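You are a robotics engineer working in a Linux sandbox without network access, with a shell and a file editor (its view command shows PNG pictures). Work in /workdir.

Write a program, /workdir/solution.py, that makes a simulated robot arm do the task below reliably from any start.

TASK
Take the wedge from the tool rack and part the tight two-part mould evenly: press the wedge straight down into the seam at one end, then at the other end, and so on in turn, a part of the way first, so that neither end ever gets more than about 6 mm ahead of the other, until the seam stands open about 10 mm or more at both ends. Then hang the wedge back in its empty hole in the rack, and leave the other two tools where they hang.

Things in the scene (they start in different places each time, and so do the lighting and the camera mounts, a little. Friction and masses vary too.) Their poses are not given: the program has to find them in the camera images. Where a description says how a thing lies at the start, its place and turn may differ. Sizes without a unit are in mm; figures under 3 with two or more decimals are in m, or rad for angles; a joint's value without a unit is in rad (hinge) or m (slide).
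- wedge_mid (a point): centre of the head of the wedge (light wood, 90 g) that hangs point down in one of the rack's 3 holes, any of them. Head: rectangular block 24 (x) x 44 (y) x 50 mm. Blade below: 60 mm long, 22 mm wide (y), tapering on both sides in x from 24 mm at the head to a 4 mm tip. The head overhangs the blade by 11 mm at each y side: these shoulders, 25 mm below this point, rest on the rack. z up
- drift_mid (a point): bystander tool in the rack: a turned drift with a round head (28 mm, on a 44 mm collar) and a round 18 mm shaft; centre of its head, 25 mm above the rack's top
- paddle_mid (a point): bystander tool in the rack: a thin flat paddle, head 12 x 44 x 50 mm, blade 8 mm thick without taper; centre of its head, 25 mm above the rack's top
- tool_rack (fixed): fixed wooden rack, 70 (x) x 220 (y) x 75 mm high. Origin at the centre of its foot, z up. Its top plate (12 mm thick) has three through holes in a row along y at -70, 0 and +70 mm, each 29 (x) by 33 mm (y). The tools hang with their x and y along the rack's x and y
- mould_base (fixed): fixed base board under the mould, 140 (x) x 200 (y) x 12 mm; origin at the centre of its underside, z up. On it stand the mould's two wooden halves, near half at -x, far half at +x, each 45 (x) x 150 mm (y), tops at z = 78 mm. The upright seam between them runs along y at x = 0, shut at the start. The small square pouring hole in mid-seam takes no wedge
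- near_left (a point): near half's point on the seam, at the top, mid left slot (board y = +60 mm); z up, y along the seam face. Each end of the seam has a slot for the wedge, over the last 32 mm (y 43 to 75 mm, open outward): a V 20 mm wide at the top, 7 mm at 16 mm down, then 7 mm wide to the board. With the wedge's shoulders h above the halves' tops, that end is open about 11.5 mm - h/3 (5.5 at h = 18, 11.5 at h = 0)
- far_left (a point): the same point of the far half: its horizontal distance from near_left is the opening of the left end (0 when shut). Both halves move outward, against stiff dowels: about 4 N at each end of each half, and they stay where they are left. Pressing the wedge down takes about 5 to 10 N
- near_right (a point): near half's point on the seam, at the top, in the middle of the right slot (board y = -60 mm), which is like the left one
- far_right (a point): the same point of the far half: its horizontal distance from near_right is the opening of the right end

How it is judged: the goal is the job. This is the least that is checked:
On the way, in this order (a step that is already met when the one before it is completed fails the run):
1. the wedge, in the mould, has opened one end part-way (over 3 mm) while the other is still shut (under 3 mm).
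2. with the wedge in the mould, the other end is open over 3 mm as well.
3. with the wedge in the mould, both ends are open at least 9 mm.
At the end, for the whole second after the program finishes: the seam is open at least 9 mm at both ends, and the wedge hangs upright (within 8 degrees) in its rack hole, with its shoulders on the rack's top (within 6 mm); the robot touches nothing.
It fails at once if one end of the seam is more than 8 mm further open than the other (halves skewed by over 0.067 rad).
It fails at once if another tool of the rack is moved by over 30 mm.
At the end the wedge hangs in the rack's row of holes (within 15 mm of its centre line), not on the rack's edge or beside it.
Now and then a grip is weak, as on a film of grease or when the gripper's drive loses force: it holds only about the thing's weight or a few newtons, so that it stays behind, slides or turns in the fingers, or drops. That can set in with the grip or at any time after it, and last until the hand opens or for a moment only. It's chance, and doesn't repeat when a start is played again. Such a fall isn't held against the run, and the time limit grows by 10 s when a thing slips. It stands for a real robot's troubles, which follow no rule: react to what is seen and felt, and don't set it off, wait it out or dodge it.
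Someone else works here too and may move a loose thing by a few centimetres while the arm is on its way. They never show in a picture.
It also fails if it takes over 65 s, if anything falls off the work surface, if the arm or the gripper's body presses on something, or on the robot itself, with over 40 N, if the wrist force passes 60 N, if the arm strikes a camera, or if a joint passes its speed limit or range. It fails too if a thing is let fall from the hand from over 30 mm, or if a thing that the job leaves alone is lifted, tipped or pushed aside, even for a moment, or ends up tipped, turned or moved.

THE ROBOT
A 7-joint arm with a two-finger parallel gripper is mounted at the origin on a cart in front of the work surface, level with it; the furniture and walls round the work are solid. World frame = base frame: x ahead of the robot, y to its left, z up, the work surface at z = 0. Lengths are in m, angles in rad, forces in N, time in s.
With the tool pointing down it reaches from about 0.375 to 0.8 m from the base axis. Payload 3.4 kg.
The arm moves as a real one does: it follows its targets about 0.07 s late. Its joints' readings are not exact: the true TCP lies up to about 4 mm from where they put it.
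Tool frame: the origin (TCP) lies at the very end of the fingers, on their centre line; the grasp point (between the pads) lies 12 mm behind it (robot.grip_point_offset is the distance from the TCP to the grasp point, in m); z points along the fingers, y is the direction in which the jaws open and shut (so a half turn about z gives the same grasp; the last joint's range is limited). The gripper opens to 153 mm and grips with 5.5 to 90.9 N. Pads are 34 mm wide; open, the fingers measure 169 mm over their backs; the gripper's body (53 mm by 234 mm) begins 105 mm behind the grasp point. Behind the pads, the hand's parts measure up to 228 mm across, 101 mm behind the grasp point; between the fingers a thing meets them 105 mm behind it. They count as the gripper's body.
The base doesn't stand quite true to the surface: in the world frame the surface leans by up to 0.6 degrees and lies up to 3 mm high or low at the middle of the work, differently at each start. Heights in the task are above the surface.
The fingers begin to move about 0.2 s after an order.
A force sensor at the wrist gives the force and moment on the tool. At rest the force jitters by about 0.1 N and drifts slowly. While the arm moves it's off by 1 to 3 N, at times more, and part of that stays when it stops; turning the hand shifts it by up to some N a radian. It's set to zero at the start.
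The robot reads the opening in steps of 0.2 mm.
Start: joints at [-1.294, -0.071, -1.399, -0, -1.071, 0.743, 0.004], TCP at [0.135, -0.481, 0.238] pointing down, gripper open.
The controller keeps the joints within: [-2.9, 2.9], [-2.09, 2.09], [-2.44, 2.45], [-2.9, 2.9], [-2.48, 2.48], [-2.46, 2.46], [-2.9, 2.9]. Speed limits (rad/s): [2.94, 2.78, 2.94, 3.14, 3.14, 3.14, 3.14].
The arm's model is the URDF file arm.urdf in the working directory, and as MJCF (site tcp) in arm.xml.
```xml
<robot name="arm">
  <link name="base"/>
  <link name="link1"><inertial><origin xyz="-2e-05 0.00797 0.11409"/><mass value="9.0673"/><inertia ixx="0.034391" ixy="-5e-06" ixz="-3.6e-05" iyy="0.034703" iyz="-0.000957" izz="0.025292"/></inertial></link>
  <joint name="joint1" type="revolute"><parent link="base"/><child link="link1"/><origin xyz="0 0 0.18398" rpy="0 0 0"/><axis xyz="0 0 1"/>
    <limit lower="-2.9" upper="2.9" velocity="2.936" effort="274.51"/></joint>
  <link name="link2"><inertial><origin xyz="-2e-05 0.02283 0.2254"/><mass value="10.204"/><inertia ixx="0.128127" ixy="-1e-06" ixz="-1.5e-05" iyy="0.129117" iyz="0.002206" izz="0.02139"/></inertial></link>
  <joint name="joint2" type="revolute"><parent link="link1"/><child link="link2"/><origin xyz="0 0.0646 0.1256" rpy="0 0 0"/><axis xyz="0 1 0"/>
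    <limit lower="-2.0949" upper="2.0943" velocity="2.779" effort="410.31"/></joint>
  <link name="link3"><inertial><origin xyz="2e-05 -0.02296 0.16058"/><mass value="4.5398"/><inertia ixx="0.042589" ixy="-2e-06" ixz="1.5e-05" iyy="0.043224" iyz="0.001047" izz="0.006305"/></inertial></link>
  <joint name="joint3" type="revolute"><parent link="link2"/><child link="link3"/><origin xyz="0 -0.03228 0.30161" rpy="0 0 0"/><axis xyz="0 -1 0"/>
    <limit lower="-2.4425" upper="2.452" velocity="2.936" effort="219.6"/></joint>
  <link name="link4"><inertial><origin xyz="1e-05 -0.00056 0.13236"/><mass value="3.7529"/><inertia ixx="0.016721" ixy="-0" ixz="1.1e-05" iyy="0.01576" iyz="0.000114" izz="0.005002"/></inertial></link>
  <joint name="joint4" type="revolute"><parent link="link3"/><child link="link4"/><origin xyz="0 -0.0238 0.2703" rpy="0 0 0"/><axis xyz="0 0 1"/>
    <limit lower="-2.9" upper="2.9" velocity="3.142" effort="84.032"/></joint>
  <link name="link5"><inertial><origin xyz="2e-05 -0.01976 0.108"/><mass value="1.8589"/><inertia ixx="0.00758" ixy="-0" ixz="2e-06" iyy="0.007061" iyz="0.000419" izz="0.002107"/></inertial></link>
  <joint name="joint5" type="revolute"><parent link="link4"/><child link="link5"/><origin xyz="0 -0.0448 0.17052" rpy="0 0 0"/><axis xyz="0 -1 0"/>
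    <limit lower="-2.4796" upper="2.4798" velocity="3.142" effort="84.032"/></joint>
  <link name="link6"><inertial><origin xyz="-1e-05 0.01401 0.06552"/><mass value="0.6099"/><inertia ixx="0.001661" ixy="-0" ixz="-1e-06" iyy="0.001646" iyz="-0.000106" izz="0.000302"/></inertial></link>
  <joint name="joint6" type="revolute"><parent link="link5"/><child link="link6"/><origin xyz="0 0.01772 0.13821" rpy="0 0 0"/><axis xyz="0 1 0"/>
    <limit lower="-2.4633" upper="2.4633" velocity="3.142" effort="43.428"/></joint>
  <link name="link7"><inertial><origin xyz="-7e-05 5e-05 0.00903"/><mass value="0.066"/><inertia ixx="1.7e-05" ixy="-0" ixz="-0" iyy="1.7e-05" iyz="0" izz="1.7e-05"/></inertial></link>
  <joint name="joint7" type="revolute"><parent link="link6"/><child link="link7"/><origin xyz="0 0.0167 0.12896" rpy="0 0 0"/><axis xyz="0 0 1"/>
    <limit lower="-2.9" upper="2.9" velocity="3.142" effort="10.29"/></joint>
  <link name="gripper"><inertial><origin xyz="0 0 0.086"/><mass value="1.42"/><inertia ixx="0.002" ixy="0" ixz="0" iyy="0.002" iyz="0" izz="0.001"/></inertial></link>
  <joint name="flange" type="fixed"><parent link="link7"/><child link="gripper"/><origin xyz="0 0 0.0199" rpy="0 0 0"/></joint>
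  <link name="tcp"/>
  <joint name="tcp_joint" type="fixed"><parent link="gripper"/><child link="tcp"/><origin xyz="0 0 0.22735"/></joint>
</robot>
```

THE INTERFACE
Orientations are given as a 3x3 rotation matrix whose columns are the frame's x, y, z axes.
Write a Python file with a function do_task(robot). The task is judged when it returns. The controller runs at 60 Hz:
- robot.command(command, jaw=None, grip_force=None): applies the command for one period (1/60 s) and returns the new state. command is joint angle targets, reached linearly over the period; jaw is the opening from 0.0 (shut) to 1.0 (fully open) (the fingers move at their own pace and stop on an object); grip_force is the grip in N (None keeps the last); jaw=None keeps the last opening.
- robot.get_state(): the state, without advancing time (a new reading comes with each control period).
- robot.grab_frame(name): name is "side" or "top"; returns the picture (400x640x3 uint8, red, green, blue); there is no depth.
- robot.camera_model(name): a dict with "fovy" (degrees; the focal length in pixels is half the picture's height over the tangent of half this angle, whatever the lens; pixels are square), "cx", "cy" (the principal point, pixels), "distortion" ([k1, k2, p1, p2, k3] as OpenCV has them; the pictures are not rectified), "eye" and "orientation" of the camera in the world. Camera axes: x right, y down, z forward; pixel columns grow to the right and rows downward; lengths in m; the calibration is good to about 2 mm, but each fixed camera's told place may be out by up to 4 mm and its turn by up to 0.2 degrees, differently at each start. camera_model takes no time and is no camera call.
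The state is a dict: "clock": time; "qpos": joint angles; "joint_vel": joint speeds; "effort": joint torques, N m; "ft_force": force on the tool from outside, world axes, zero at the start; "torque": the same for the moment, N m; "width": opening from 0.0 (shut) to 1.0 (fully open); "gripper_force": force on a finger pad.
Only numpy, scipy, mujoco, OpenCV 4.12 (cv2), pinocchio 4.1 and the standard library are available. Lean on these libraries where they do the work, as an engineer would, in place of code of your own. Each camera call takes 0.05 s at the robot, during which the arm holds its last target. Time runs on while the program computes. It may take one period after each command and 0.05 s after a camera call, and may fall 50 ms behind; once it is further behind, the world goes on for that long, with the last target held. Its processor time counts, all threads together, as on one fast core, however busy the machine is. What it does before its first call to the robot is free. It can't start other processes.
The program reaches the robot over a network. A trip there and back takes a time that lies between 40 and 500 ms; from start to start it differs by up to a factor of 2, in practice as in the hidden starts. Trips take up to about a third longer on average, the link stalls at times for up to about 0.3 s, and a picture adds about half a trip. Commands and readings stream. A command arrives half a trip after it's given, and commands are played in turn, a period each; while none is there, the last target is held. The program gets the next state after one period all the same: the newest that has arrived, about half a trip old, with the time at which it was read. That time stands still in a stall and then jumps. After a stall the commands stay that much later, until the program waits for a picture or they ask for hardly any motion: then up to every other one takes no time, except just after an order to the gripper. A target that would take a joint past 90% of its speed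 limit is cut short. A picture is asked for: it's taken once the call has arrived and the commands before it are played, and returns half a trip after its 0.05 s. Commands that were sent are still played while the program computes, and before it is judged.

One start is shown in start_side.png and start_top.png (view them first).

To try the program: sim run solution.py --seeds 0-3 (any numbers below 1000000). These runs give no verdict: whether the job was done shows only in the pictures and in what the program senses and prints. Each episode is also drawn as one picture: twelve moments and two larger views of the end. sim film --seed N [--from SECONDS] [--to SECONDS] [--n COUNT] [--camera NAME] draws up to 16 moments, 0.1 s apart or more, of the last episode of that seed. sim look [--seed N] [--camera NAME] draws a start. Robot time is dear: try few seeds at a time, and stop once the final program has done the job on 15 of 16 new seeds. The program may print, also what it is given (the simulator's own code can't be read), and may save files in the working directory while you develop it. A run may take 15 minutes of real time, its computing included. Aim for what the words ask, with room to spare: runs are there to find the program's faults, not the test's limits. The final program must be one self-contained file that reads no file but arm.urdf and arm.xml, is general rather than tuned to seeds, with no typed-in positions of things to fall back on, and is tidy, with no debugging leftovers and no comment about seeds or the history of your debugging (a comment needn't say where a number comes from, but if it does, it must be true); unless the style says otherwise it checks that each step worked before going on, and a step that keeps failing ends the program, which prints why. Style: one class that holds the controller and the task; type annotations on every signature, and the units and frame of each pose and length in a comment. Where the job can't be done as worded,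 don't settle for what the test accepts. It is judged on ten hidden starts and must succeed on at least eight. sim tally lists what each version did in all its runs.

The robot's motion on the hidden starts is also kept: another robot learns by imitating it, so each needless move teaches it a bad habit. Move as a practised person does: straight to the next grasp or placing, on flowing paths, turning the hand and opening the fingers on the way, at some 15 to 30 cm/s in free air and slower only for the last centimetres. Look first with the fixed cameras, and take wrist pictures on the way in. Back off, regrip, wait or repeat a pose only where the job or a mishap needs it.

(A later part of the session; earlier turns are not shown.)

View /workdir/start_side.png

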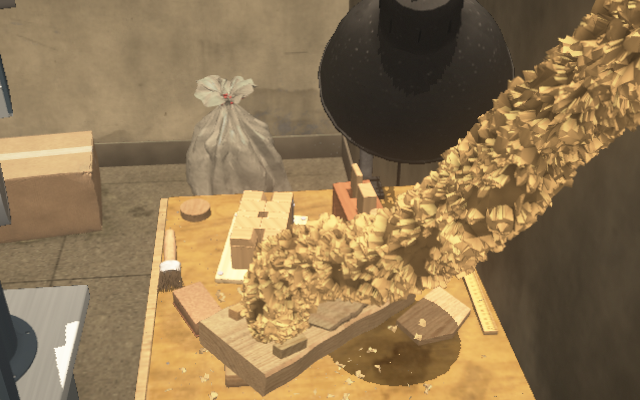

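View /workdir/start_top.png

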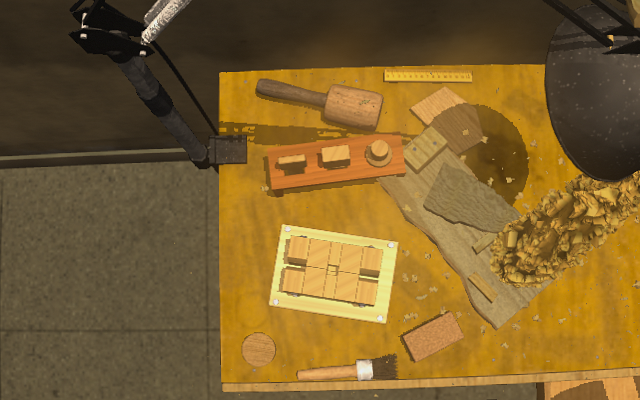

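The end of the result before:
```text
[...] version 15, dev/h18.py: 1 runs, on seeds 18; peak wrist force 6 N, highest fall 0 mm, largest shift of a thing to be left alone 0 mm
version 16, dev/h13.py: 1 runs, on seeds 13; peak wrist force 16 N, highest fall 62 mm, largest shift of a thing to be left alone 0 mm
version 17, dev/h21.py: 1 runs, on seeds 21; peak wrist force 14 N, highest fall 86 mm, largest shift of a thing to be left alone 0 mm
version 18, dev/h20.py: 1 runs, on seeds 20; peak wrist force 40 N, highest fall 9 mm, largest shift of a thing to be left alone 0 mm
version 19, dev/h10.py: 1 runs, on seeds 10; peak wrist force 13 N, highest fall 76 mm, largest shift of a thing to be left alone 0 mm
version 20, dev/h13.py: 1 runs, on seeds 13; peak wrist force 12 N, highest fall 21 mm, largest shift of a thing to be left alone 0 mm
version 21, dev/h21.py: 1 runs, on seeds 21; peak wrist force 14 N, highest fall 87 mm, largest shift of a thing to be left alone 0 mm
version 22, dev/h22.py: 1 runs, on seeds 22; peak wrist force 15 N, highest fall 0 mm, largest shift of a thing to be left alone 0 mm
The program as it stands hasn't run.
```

```bash
cd /workdir; sim run solution.py --seeds 100-103
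```

```text
seed 100: ran (27.59 s, 0.23 s of it while the program computed)
  peaks (forces smoothed over 0.04 s; joint_speed as a share of its limit): {'wrist_N': 14.66, 'joint_speed': 0.51}
  printed:
    Right end pressed to 4.0 mm.
    Left end pressed to 8.0 mm.
    Right end pressed to 11.5 mm, shoulder felt.
    Left end pressed to 11.5 mm, shoulder felt.
    Done: the mould is parted and the wedge hangs in the rack.
seed 101: ran (26.54 s, 0.23 s of it while the program computed)
  peaks (forces smoothed over 0.04 s; joint_speed as a share of its limit): {'wrist_N': 15.87, 'joint_speed': 0.41}
  printed:
    Right end pressed to 4.0 mm.
    Left end pressed to 8.0 mm.
    Right end pressed to 11.5 mm, shoulder felt.
    Left end pressed to 11.5 mm, shoulder felt.
    Done: the mould is parted and the wedge hangs in the rack.
seed 102: ran (26.91 s, 0.23 s of it while the program computed)
  peaks (forces smoothed over 0.04 s; joint_speed as a share of its limit): {'wrist_N': 14.92, 'joint_speed': 0.39}
  printed:
    Right end pressed to 4.0 mm.
    Left end pressed to 8.0 mm.
    Right end pressed to 11.5 mm, shoulder felt.
    Left end pressed to 11.5 mm, shoulder felt.
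    Done: the mould is parted and the wedge hangs in the rack.
seed 103: ran (27.34 s, 0.22 s of it while the program computed)
  peaks (forces smoothed over 0.04 s; joint_speed as a share of its limit): {'wrist_N': 13.25, 'joint_speed': 0.41}
  printed:
    Right end pressed to 4.0 mm.
    Left end pressed to 8.0 mm.
    Right end pressed to 11.5 mm, shoulder felt.
    Left end pressed to 11.5 mm, shoulder felt.
    Done: the mould is parted and the wedge hangs in the rack.
seed 100 drawn, picture: /workdir/pics/film_44_100.png
seed 101 drawn, picture: /workdir/pics/film_44_101.png
seed 102 drawn, picture: /workdir/pics/film_44_102.png
seed 103 drawn, picture: /workdir/pics/film_44_103.png
4 run
```

View /workdir/pics/film_44_100.png

```bash
cd /workdir; python -c "
import cv2;print(cv2.imread('pics/film_44_100.png').shape)"; sim tally | tail -2
```

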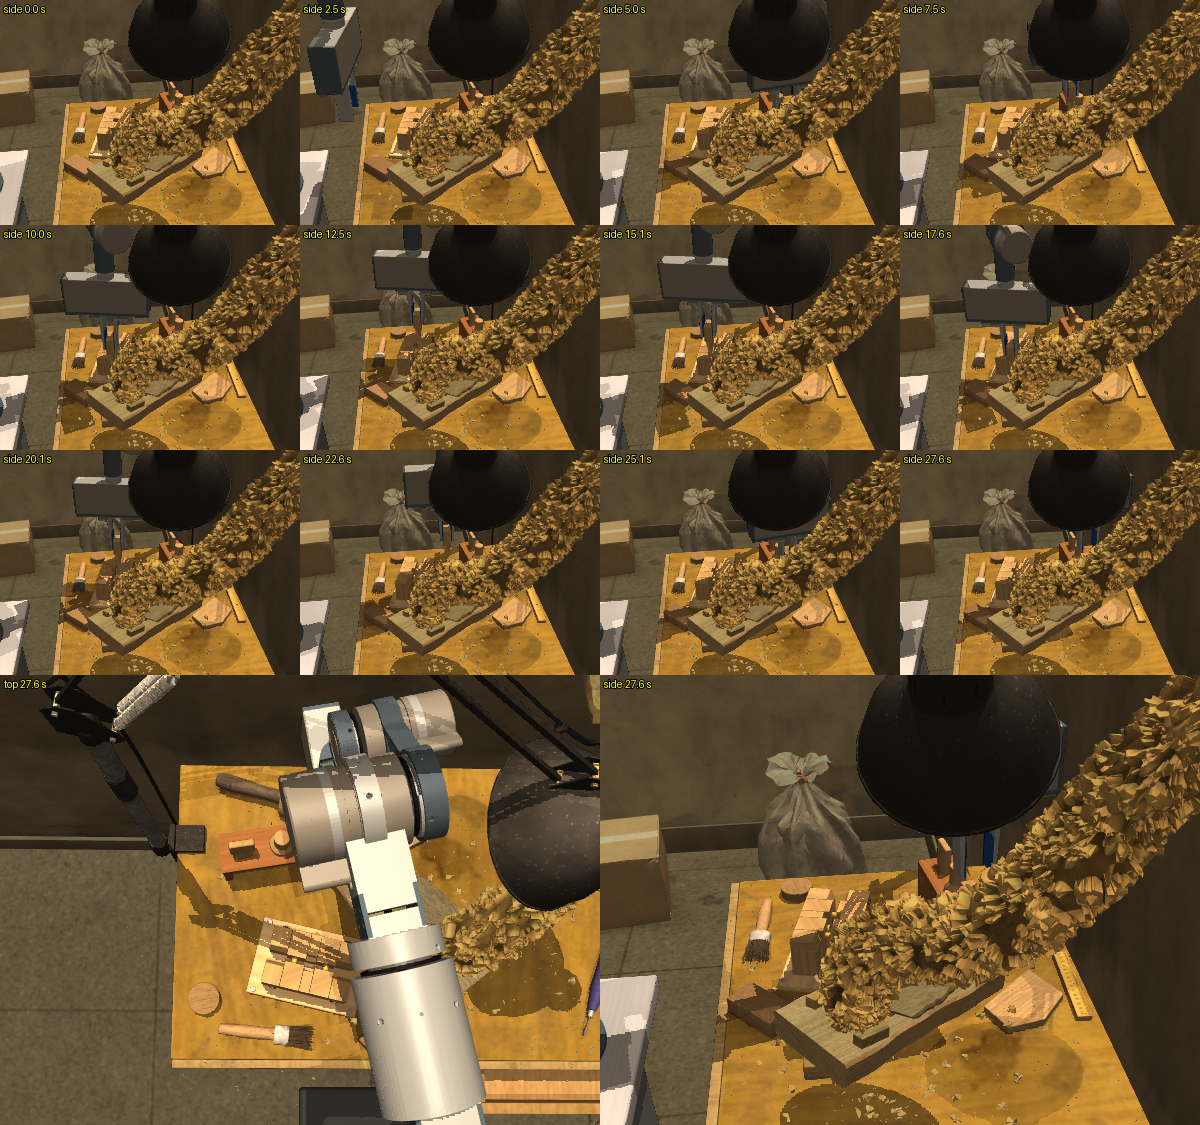

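```text
(1125, 1200, 3)
version 22, dev/h22.py: 1 runs, on seeds 22; peak wrist force 15 N, highest fall 0 mm, largest shift of a thing to be left alone 0 mm
version 23, solution.py as it stands: 4 runs, on seeds 100-103; peak wrist force 16 N, highest fall 0 mm, largest shift of a thing to be left alone 0 mm
```

```bash
cd /workdir; sim run solution.py --seeds 104-107
```

```text
seed 104: ran (27.26 s, 0.23 s of it while the program computed)
  peaks (forces smoothed over 0.04 s; joint_speed as a share of its limit): {'wrist_N': 16.03, 'joint_speed': 0.39}
  printed:
    Right end pressed to 4.0 mm.
    Left end pressed to 8.0 mm.
    Right end pressed to 11.5 mm, shoulder felt.
    Left end pressed to 11.5 mm, shoulder felt.
    Done: the mould is parted and the wedge hangs in the rack.
seed 105: ran (27.29 s, 0.18 s of it while the program computed)
  peaks (forces smoothed over 0.04 s; joint_speed as a share of its limit): {'wrist_N': 16.17, 'joint_speed': 0.45}
  printed:
    Right end pressed to 4.0 mm.
    Left end pressed to 8.0 mm.
    Right end pressed to 11.5 mm, shoulder felt.
    Left end pressed to 11.5 mm, shoulder felt.
    Done: the mould is parted and the wedge hangs in the rack.
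seed 106: ran (27.12 s, 0.2 s of it while the program computed)
  peaks (forces smoothed over 0.04 s; joint_speed as a share of its limit): {'wrist_N': 19.24, 'joint_speed': 0.47}
  printed:
    Right end pressed to 4.0 mm.
    Left end pressed to 8.0 mm.
    Right end pressed to 11.5 mm, shoulder felt.
    Left end pressed to 11.5 mm, shoulder felt.
    Done: the mould is parted and the wedge hangs in the rack.
seed 107: ran (26.66 s, 0.21 s of it while the program computed)
  peaks (forces smoothed over 0.04 s; joint_speed as a share of its limit): {'wrist_N': 13.81, 'joint_speed': 0.43}
  printed:
    Right end pressed to 4.0 mm.
    Left end pressed to 8.0 mm.
    Right end pressed to 11.5 mm, shoulder felt.
    Left end pressed to 11.5 mm, shoulder felt.
    Done: the mould is parted and the wedge hangs in the rack.
seed 104 drawn, picture: /workdir/pics/film_48_104.png
seed 105 drawn, picture: /workdir/pics/film_48_105.png
seed 106 drawn, picture: /workdir/pics/film_48_106.png
seed 107 drawn, picture: /workdir/pics/film_48_107.png
4 run
```

```bash
cd /workdir; cat > dev/mont.py <<'E'
import cv2,glob,sys,numpy as np
rows=[]
for s in sys.argv[1:]:
    f=sorted(glob.glob(f'pics/film_*_{s}.png'))[-1]; im=cv2.imread(f)[675:]
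    a=im[60:360,130:480]; b=im[100:400,700:1100]
    r=cv2.resize(np.hstack([a,b]),None,fx=1.25,fy=1.25,interpolation=cv2.INTER_CUBIC); cv2.putText(r,s,(5,25),0,.9,(255,255,255),2); rows.append(r)
if len(rows)%2: rows.append(rows[0]*0)
cv2.imwrite('dev/mont.png',np.vstack([np.hstack(rows[i:i+2]) for i in range(0,len(rows),2)]))
E
python dev/mont.py 100 101 102 103 104 105 106 107
```

View /workdir/dev/mont.png

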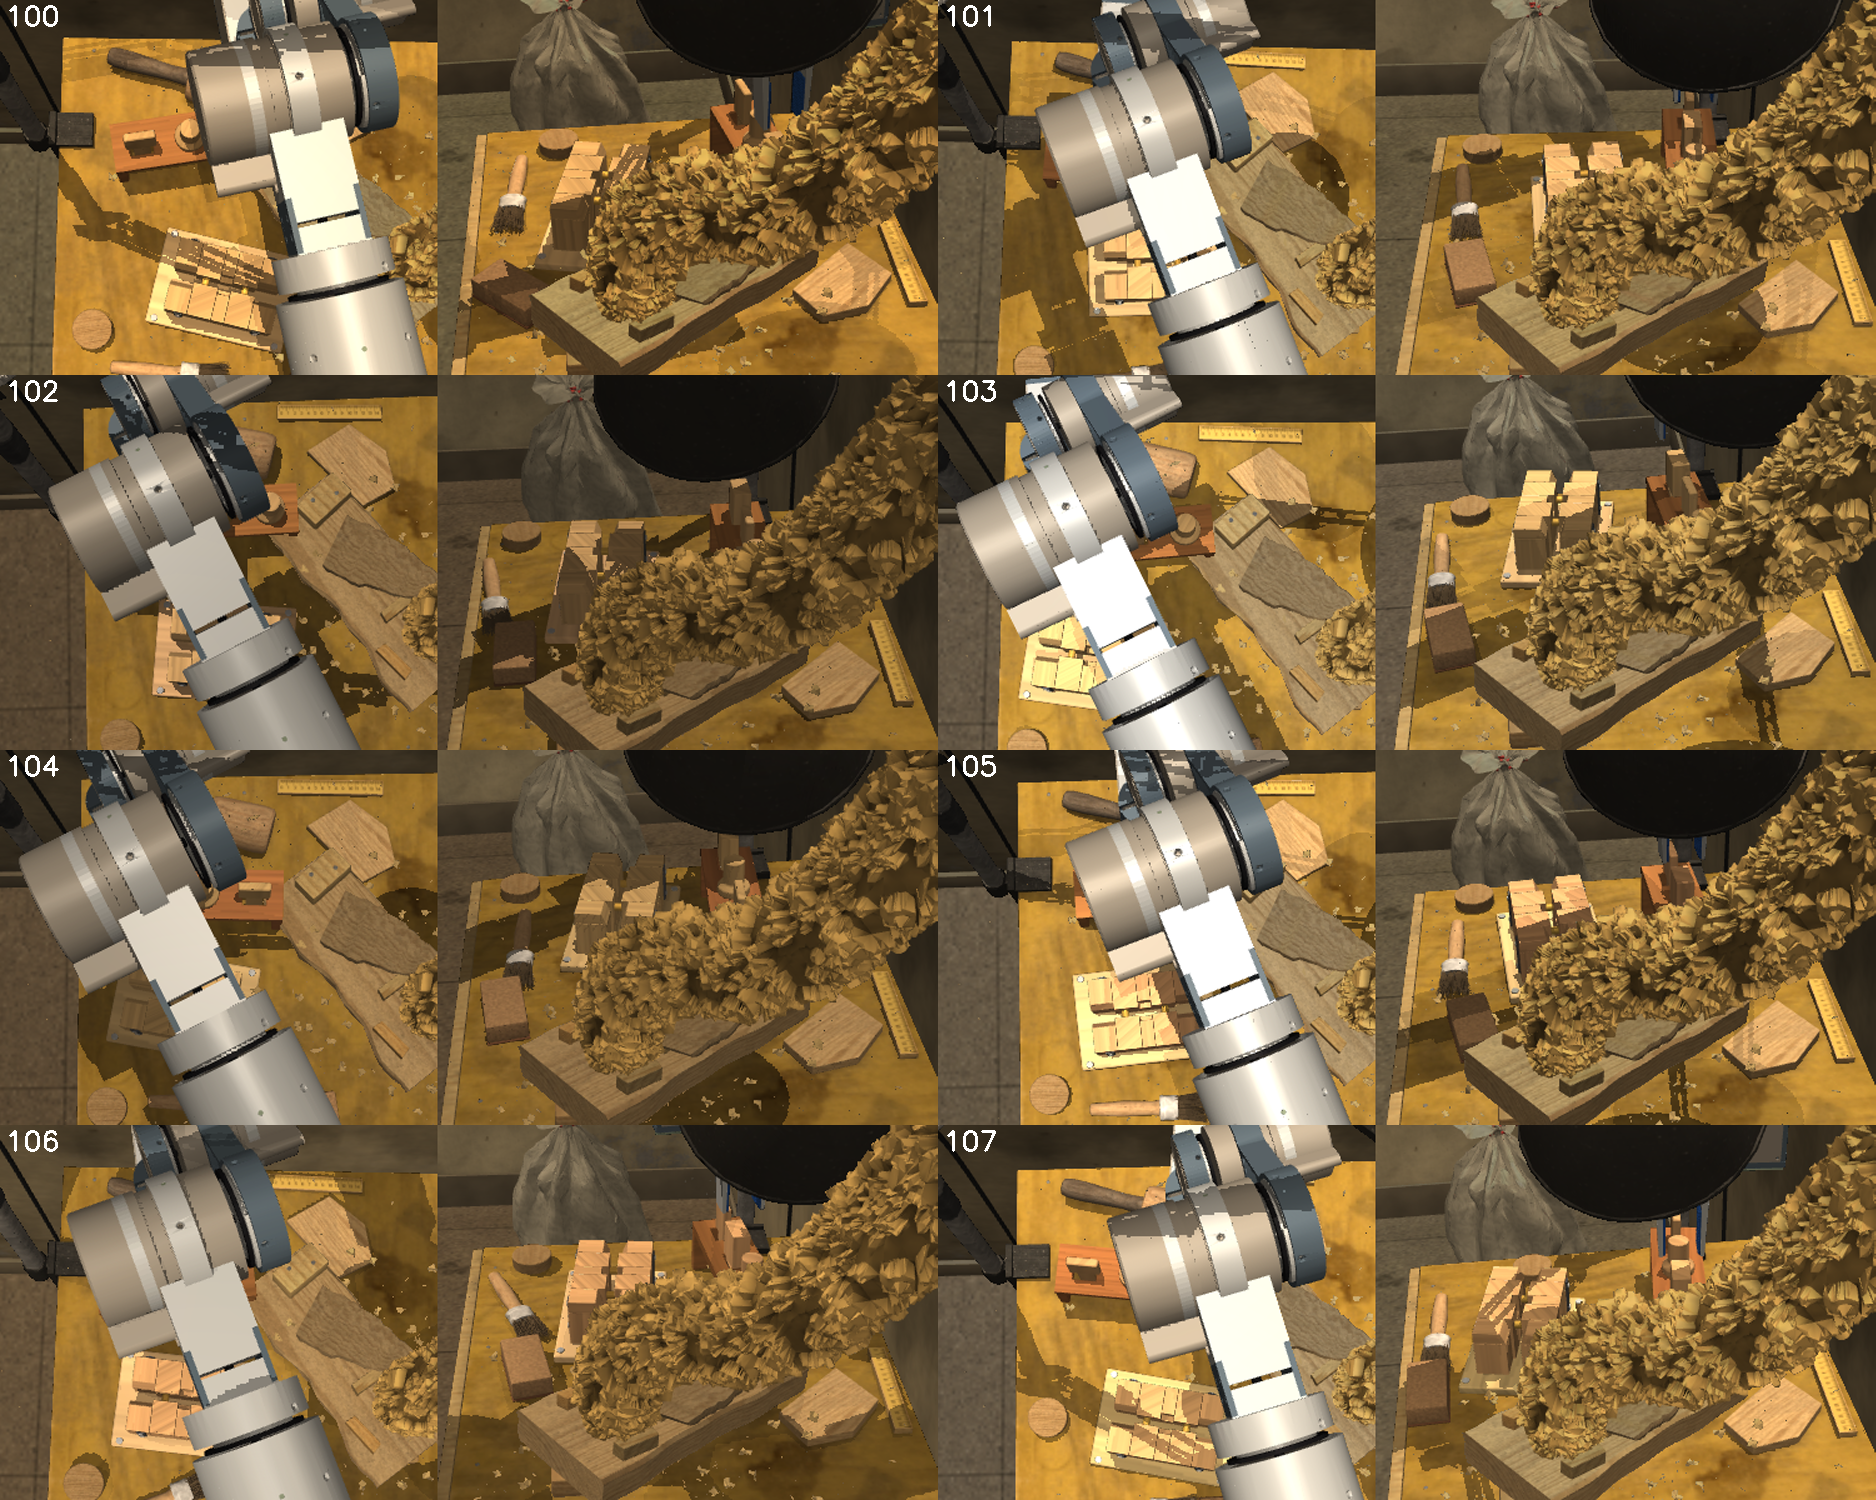

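```bash
cd /workdir; sim run solution.py --seeds 108-111
```

```text
seed 108: ran (28.27 s, 0.23 s of it while the program computed)
  peaks (forces smoothed over 0.04 s; joint_speed as a share of its limit): {'wrist_N': 12.5, 'joint_speed': 0.45}
  printed:
    Right end pressed to 4.0 mm.
    Left end pressed to 8.0 mm.
    Right end pressed to 11.5 mm.
    Left end pressed to 11.5 mm.
    Done: the mould is parted and the wedge hangs in the rack.
seed 109: ran (26.85 s, 0.23 s of it while the program computed)
  peaks (forces smoothed over 0.04 s; joint_speed as a share of its limit): {'wrist_N': 14.8, 'joint_speed': 0.42}
  printed:
    Right end pressed to 4.0 mm.
    Left end pressed to 8.0 mm.
    Right end pressed to 11.5 mm, shoulder felt.
    Left end pressed to 11.5 mm, shoulder felt.
    Done: the mould is parted and the wedge hangs in the rack.
seed 110: ran (29.36 s, 0.23 s of it while the program computed)
  peaks (forces smoothed over 0.04 s; joint_speed as a share of its limit): {'wrist_N': 15.61, 'joint_speed': 0.4}
  printed:
    At 7.0 s the grip was weak.
    Right end pressed to 4.0 mm.
    Left end pressed to 8.0 mm.
    Right end pressed to 11.5 mm, shoulder felt.
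    Left end pressed to 11.5 mm, shoulder felt.
    Done: the mould is parted and the wedge hangs in the rack.
seed 111: ran (27.18 s, 0.23 s of it while the program computed)
  peaks (forces smoothed over 0.04 s; joint_speed as a share of its limit): {'wrist_N': 17.77, 'joint_speed': 0.47}
  printed:
    Right end pressed to 4.0 mm.
    Left end pressed to 8.0 mm.
    Right end pressed to 11.5 mm, shoulder felt.
    Left end pressed to 11.5 mm, shoulder felt.
    Done: the mould is parted and the wedge hangs in the rack.
seed 108 drawn, picture: /workdir/pics/film_52_108.png
seed 109 drawn, picture: /workdir/pics/film_52_109.png
seed 110 drawn, picture: /workdir/pics/film_52_110.png
seed 111 drawn, picture: /workdir/pics/film_52_111.png
4 run
```

View /workdir/pics/film_52_108.png

```bash
cd /workdir; sim film --seed 108 --from 22 --to 28.2 --n 4 --camera top; cat dev/show2.py; cat dev/harness_tail.py
```

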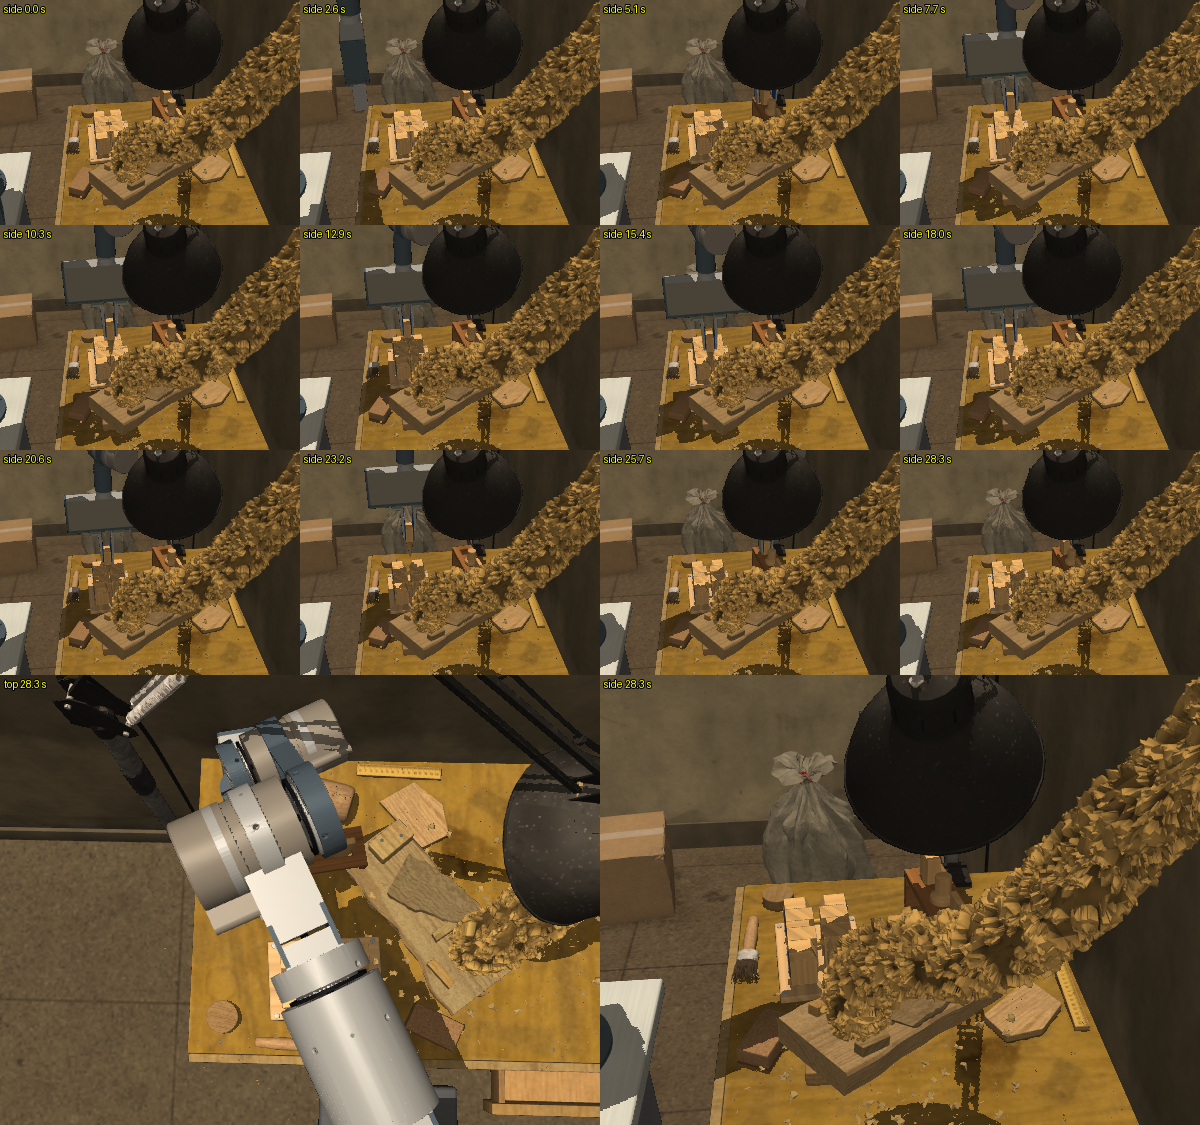

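```text
picture: /workdir/pics/part_5_108.png
import sys; sys.path.insert(0,'/workdir')
from show import plot
from t1 import *
import os
class Fake:
    def get_state(s): return dict(qpos=np.zeros(7))
os.chdir('/workdir'); CT=MouldParter(Fake()); os.chdir('dev')
def load(n): return [pickle.load(open(f,'rb')) for f in sorted(glob.glob('h_*.pkl'))[-n:]]
def curves(d,t0=0,t1=99,H=130):
    L=[l for l in d['log'] if t0<l['clock']<t1]; g=lambda k:np.array([l[k] for l in L]); R=d['mould'][:3,:3]
    tcp=np.array([CT.forward(q)[:3,3] for q in g('qpos')]); F=g('ft_force')@R; F-=np.median(F,0)
    return plot([F,g('torque')@R,tcp[:,2]*1e3,np.c_[g('width')*153,g('gripper_force')].clip(0,60)],g('clock'),['F','T','z','width, grip'],H=H)
def final(d):
    top=[p for p in d['pics'] if p['name']=='top'][-1]['im']; v=mv(top,d['top_m'])
    g=np.stack(np.meshgrid(np.arange(260,-80,-.5),np.arange(110,-110,-.5),[78],indexing='ij'),-1)[:,:,0]*MM
    im=sample(v,'rgb',place(d['mould'],g)).clip(0,255).astype(np.uint8)[...,::-1].copy()
    for x in (-50.5,50.5,-45,45):
      for y in (60,-60): cv2.line(im,(int((110-y-4)*2),int((260-x)*2)),(int((110-y+4)*2),int((260-x)*2)),(255,0,0) if abs(x)>50 else (0,150,0))
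    return im
if __name__=='__main__':
    D=load(int(sys.argv[1]))
    cv2.imwrite('m.png',np.vstack([curves(d,3) for d in D[:4]]))
    F=[final(d) for d in D]; F+=[F[0]*0]*(-len(F)%4)
    cv2.imwrite('z.png',np.vstack([np.hstack(F[i:i+4]) for i in range(0,len(F),4)]))

import pickle as _p, time as _t
class _Tap:
    def __init__(s, r): s.r=r; s.log=[]; s.pics=[]; s.ctl=None; s.hook=None; s.shift={}
    def get_state(s): return s.r.get_state()
    def camera_model(s,n):
        m=dict(s.r.camera_model(n)); m['eye']=m['eye']+s.shift.get(n,0); return m
    def command(s,q,jaw=None,grip_force=None):
        if s.hook: jaw,grip_force=s.hook(s,jaw,grip_force)
        st=s.r.command(q,jaw,grip_force); s.log.append(dict(st,q=np.array(q),cmd=s.ctl.target.copy(),bias=s.ctl.bias.copy(),jaw=jaw)); return st
    def grab_frame(s,n):
        im=s.r.grab_frame(n); c=s.ctl
        s.pics.append(dict(name=n,im=im,st=s.r.get_state(),bias=c.bias.copy(),in_hand=c.in_hand)); return im
def setup(tap): pass
def do_task(robot):
    tap=_Tap(robot); c=MouldParter(tap); tap.ctl=c; setup(tap)
    try:
        try: c.run()
        except RuntimeError as e: print('Stopped',e)
        print('end',robot.get_state()['clock']); tap.hook=None
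        c.in_hand=None; c.tare(); a=c.aim(); a[2,3]=.22
        c.glide([(a,.2),(frame(.30,.46,.25),.3)]); tap.grab_frame('top'); tap.grab_frame('side')
    finally:
        _p.dump(dict(log=tap.log,pics=tap.pics,mould=c.mould,rack=c.rack,hole=c.hole,off=c.side_offset,top_m=tap.camera_model('top'),side_m=tap.camera_model('side')),open('/workdir/dev/h_%d.pkl'%(_t.time()*1000),'wb'))
        print('saved',int(_t.time()*1000))
```

```bash
cd /workdir; cat solution.py dev/harness_tail.py > dev/h.py; sim run dev/h.py --seeds 108; cd dev; python show2.py 1; python -c "
import cv2,numpy as np
z=cv2.imread('z.png')[:,:440];z=cv2.resize(z,None,fx=1.5,fy=1.5,interpolation=cv2.INTER_CUBIC);cv2.imwrite('z.png',z)"
```

View /workdir/dev/z.png

View /workdir/dev/m.png

```text
seed 108: ran (30.4 s, 0.25 s of it while the program computed)
  peaks (forces smoothed over 0.04 s; joint_speed as a share of its limit): {'wrist_N': 12.55, 'joint_speed': 0.45}
  printed:
    Right end pressed to 4.0 mm.
    Left end pressed to 8.0 mm.
    Right end pressed to 11.5 mm.
    Left end pressed to 11.5 mm.
    Done: the mould is parted and the wedge hangs in the rack.
    end 26.8667
    saved 1799226942293
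seed 108 drawn, picture: /workdir/pics/film_53_108.png
1 run
```

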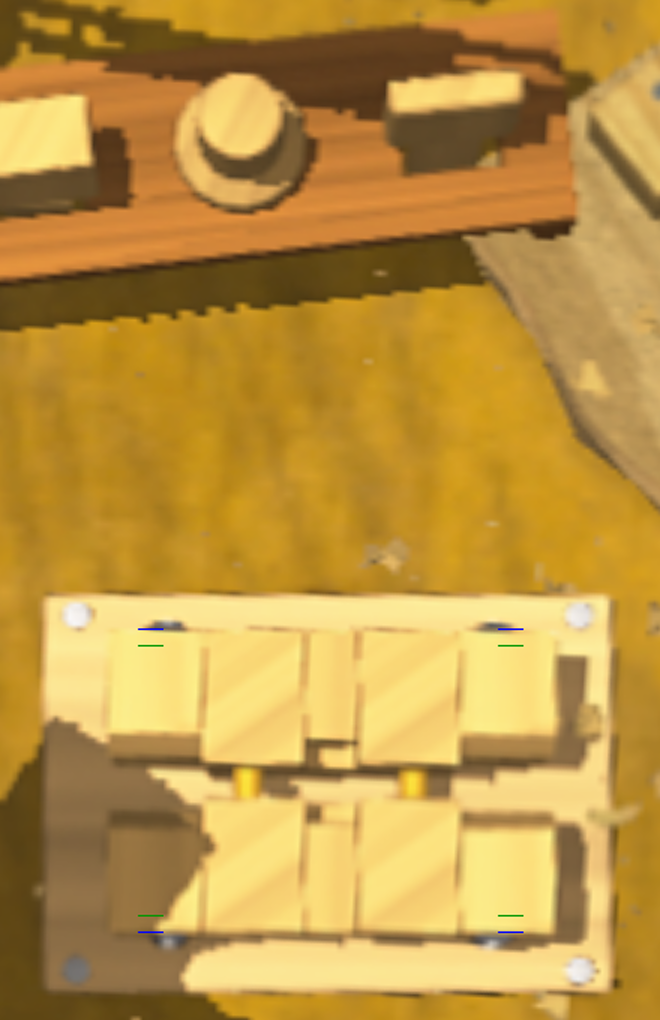

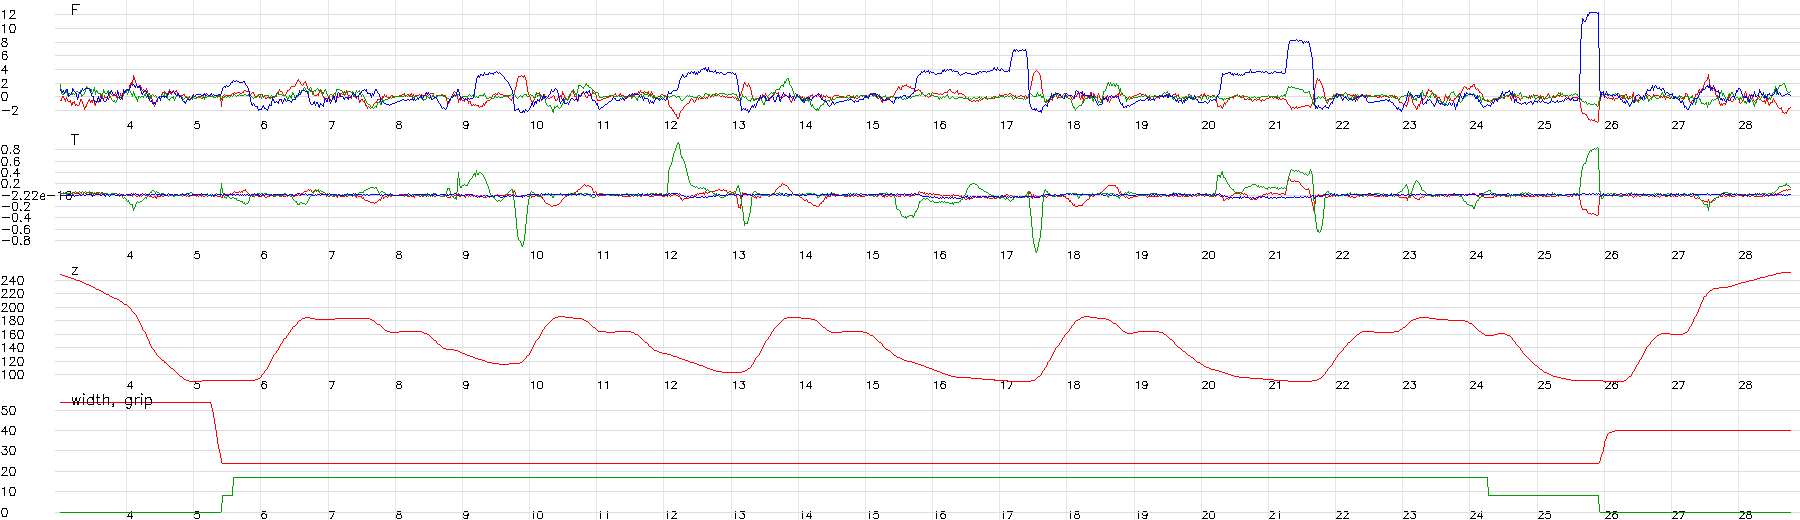

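```bash
cd /workdir; sim run solution.py --seeds 112-115; python dev/mont.py 109 110 111 112 113 114 115; sim tally
```

View /workdir/dev/mont.png

```text
seed 112: ran (26.99 s, 0.23 s of it while the program computed)
  peaks (forces smoothed over 0.04 s; joint_speed as a share of its limit): {'wrist_N': 17.07, 'joint_speed': 0.49}
  printed:
    Right end pressed to 4.0 mm.
    Left end pressed to 8.0 mm.
    Right end pressed to 11.5 mm, shoulder felt.
    Left end pressed to 11.5 mm, shoulder felt.
    Done: the mould is parted and the wedge hangs in the rack.
seed 113: ran (26.38 s, 0.22 s of it while the program computed)
  peaks (forces smoothed over 0.04 s; joint_speed as a share of its limit): {'wrist_N': 13.86, 'joint_speed': 0.39}
  printed:
    Right end pressed to 4.0 mm.
    Left end pressed to 8.0 mm.
    Right end pressed to 11.5 mm, shoulder felt.
    Left end pressed to 11.5 mm, shoulder felt.
    Done: the mould is parted and the wedge hangs in the rack.
seed 114: ran (27.29 s, 0.22 s of it while the program computed)
  peaks (forces smoothed over 0.04 s; joint_speed as a share of its limit): {'wrist_N': 15.73, 'joint_speed': 0.49}
  printed:
    Right end pressed to 4.0 mm.
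    Left end pressed to 8.0 mm.
    Right end pressed to 11.5 mm, shoulder felt.
    Left end pressed to 11.5 mm, shoulder felt.
    Done: the mould is parted and the wedge hangs in the rack.
seed 115: ran (26.52 s, 0.22 s of it while the program computed)
  peaks (forces smoothed over 0.04 s; joint_speed as a share of its limit): {'wrist_N': 13.3, 'joint_speed': 0.45}
  printed:
    Right end pressed to 4.0 mm.
    Left end pressed to 8.0 mm.
    Right end pressed to 11.5 mm, shoulder felt.
    Left end pressed to 11.5 mm, shoulder felt.
    Done: the mould is parted and the wedge hangs in the rack.
seed 112 drawn, picture: /workdir/pics/film_57_112.png
seed 113 drawn, picture: /workdir/pics/film_57_113.png
seed 114 drawn, picture: /workdir/pics/film_57_114.png
seed 115 drawn, picture: /workdir/pics/film_57_115.png
4 run
versions 1-12: 30 runs
version 13, dev/h20.py: 1 runs, on seeds 20; peak wrist force 4 N, highest fall 38 mm, largest shift of a thing to be left alone 15 mm
version 14, dev/h19.py: 1 runs, on seeds 19; peak wrist force 18 N, highest fall 0 mm, largest shift of a thing to be left alone 0 mm
version 15, dev/h18.py: 1 runs, on seeds 18; peak wrist force 6 N, highest fall 0 mm, largest shift of a thing to be left alone 0 mm
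version 16, dev/h13.py: 1 runs, on seeds 13; peak wrist force 16 N, highest fall 62 mm, largest shift of a thing to be left alone 0 mm
version 17, dev/h21.py: 1 runs, on seeds 21; peak wrist force 14 N, highest fall 86 mm, largest shift of a thing to be left alone 0 mm
version 18, dev/h20.py: 1 runs, on seeds 20; peak wrist force 40 N, highest fall 9 mm, largest shift of a thing to be left alone 0 mm
version 19, dev/h10.py: 1 runs, on seeds 10; peak wrist force 13 N, highest fall 76 mm, largest shift of a thing to be left alone 0 mm
version 20, dev/h13.py: 1 runs, on seeds 13; peak wrist force 12 N, highest fall 21 mm, largest shift of a thing to be left alone 0 mm
version 21, dev/h21.py: 1 runs, on seeds 21; peak wrist force 14 N, highest fall 87 mm, largest shift of a thing to be left alone 0 mm
version 22, dev/h22.py: 1 runs, on seeds 22; peak wrist force 15 N, highest fall 0 mm, largest shift of a thing to be left alone 0 mm
version 23, solution.py as it stands: 16 runs, on seeds 100-115; peak wrist force 19 N, highest fall 0 mm, largest shift of a thing to be left alone 0 mm
version 24, dev/h.py: 1 runs, on seeds 108; peak wrist force 13 N, highest fall 0 mm, largest shift of a thing to be left alone 0 mm
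```

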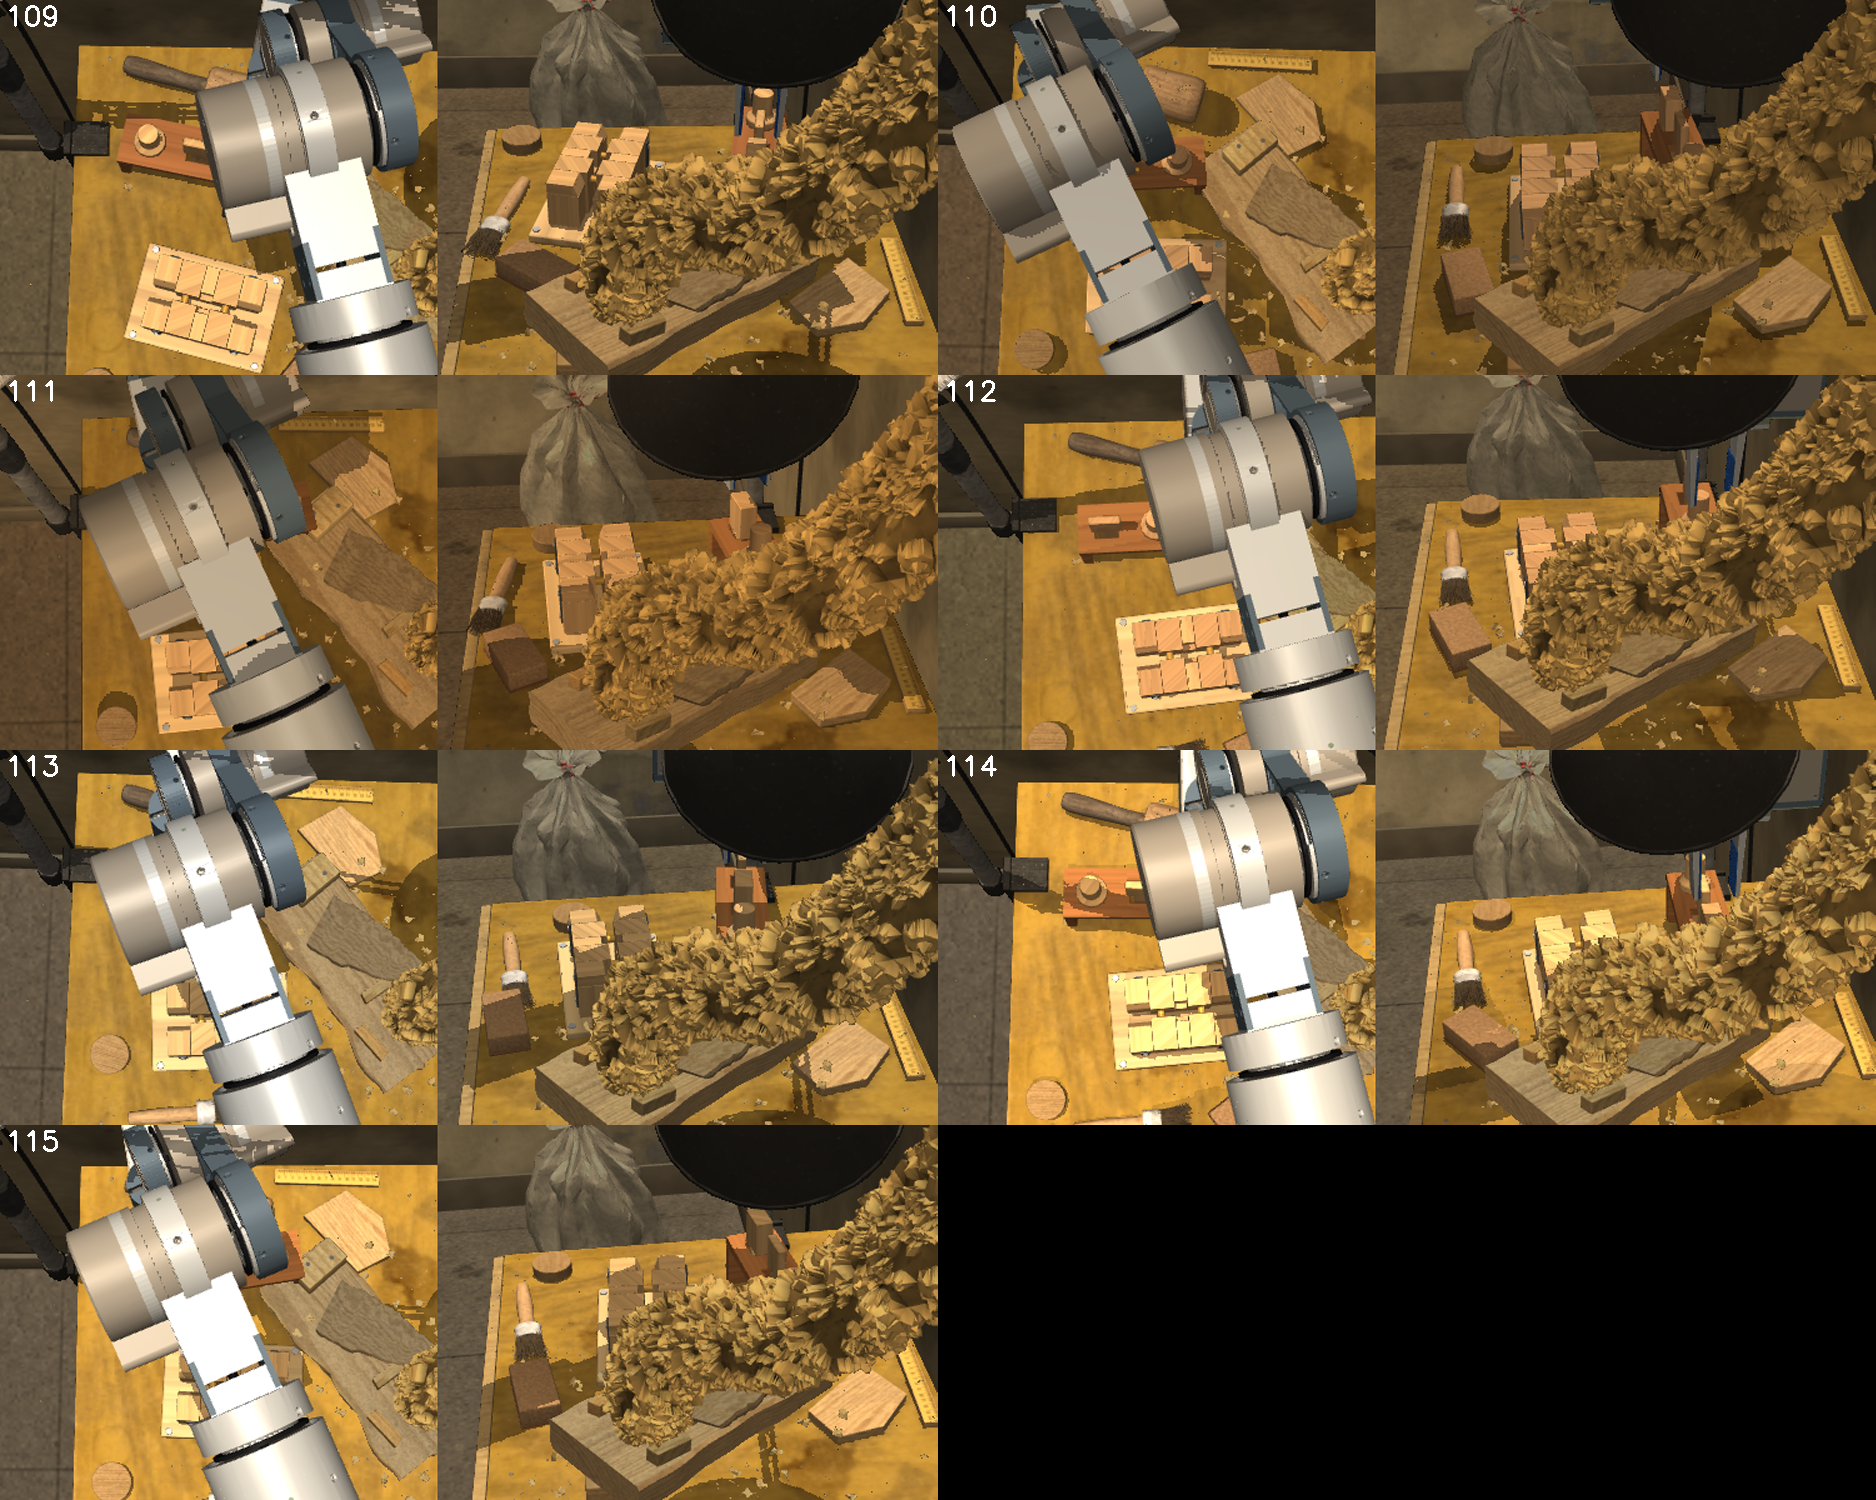

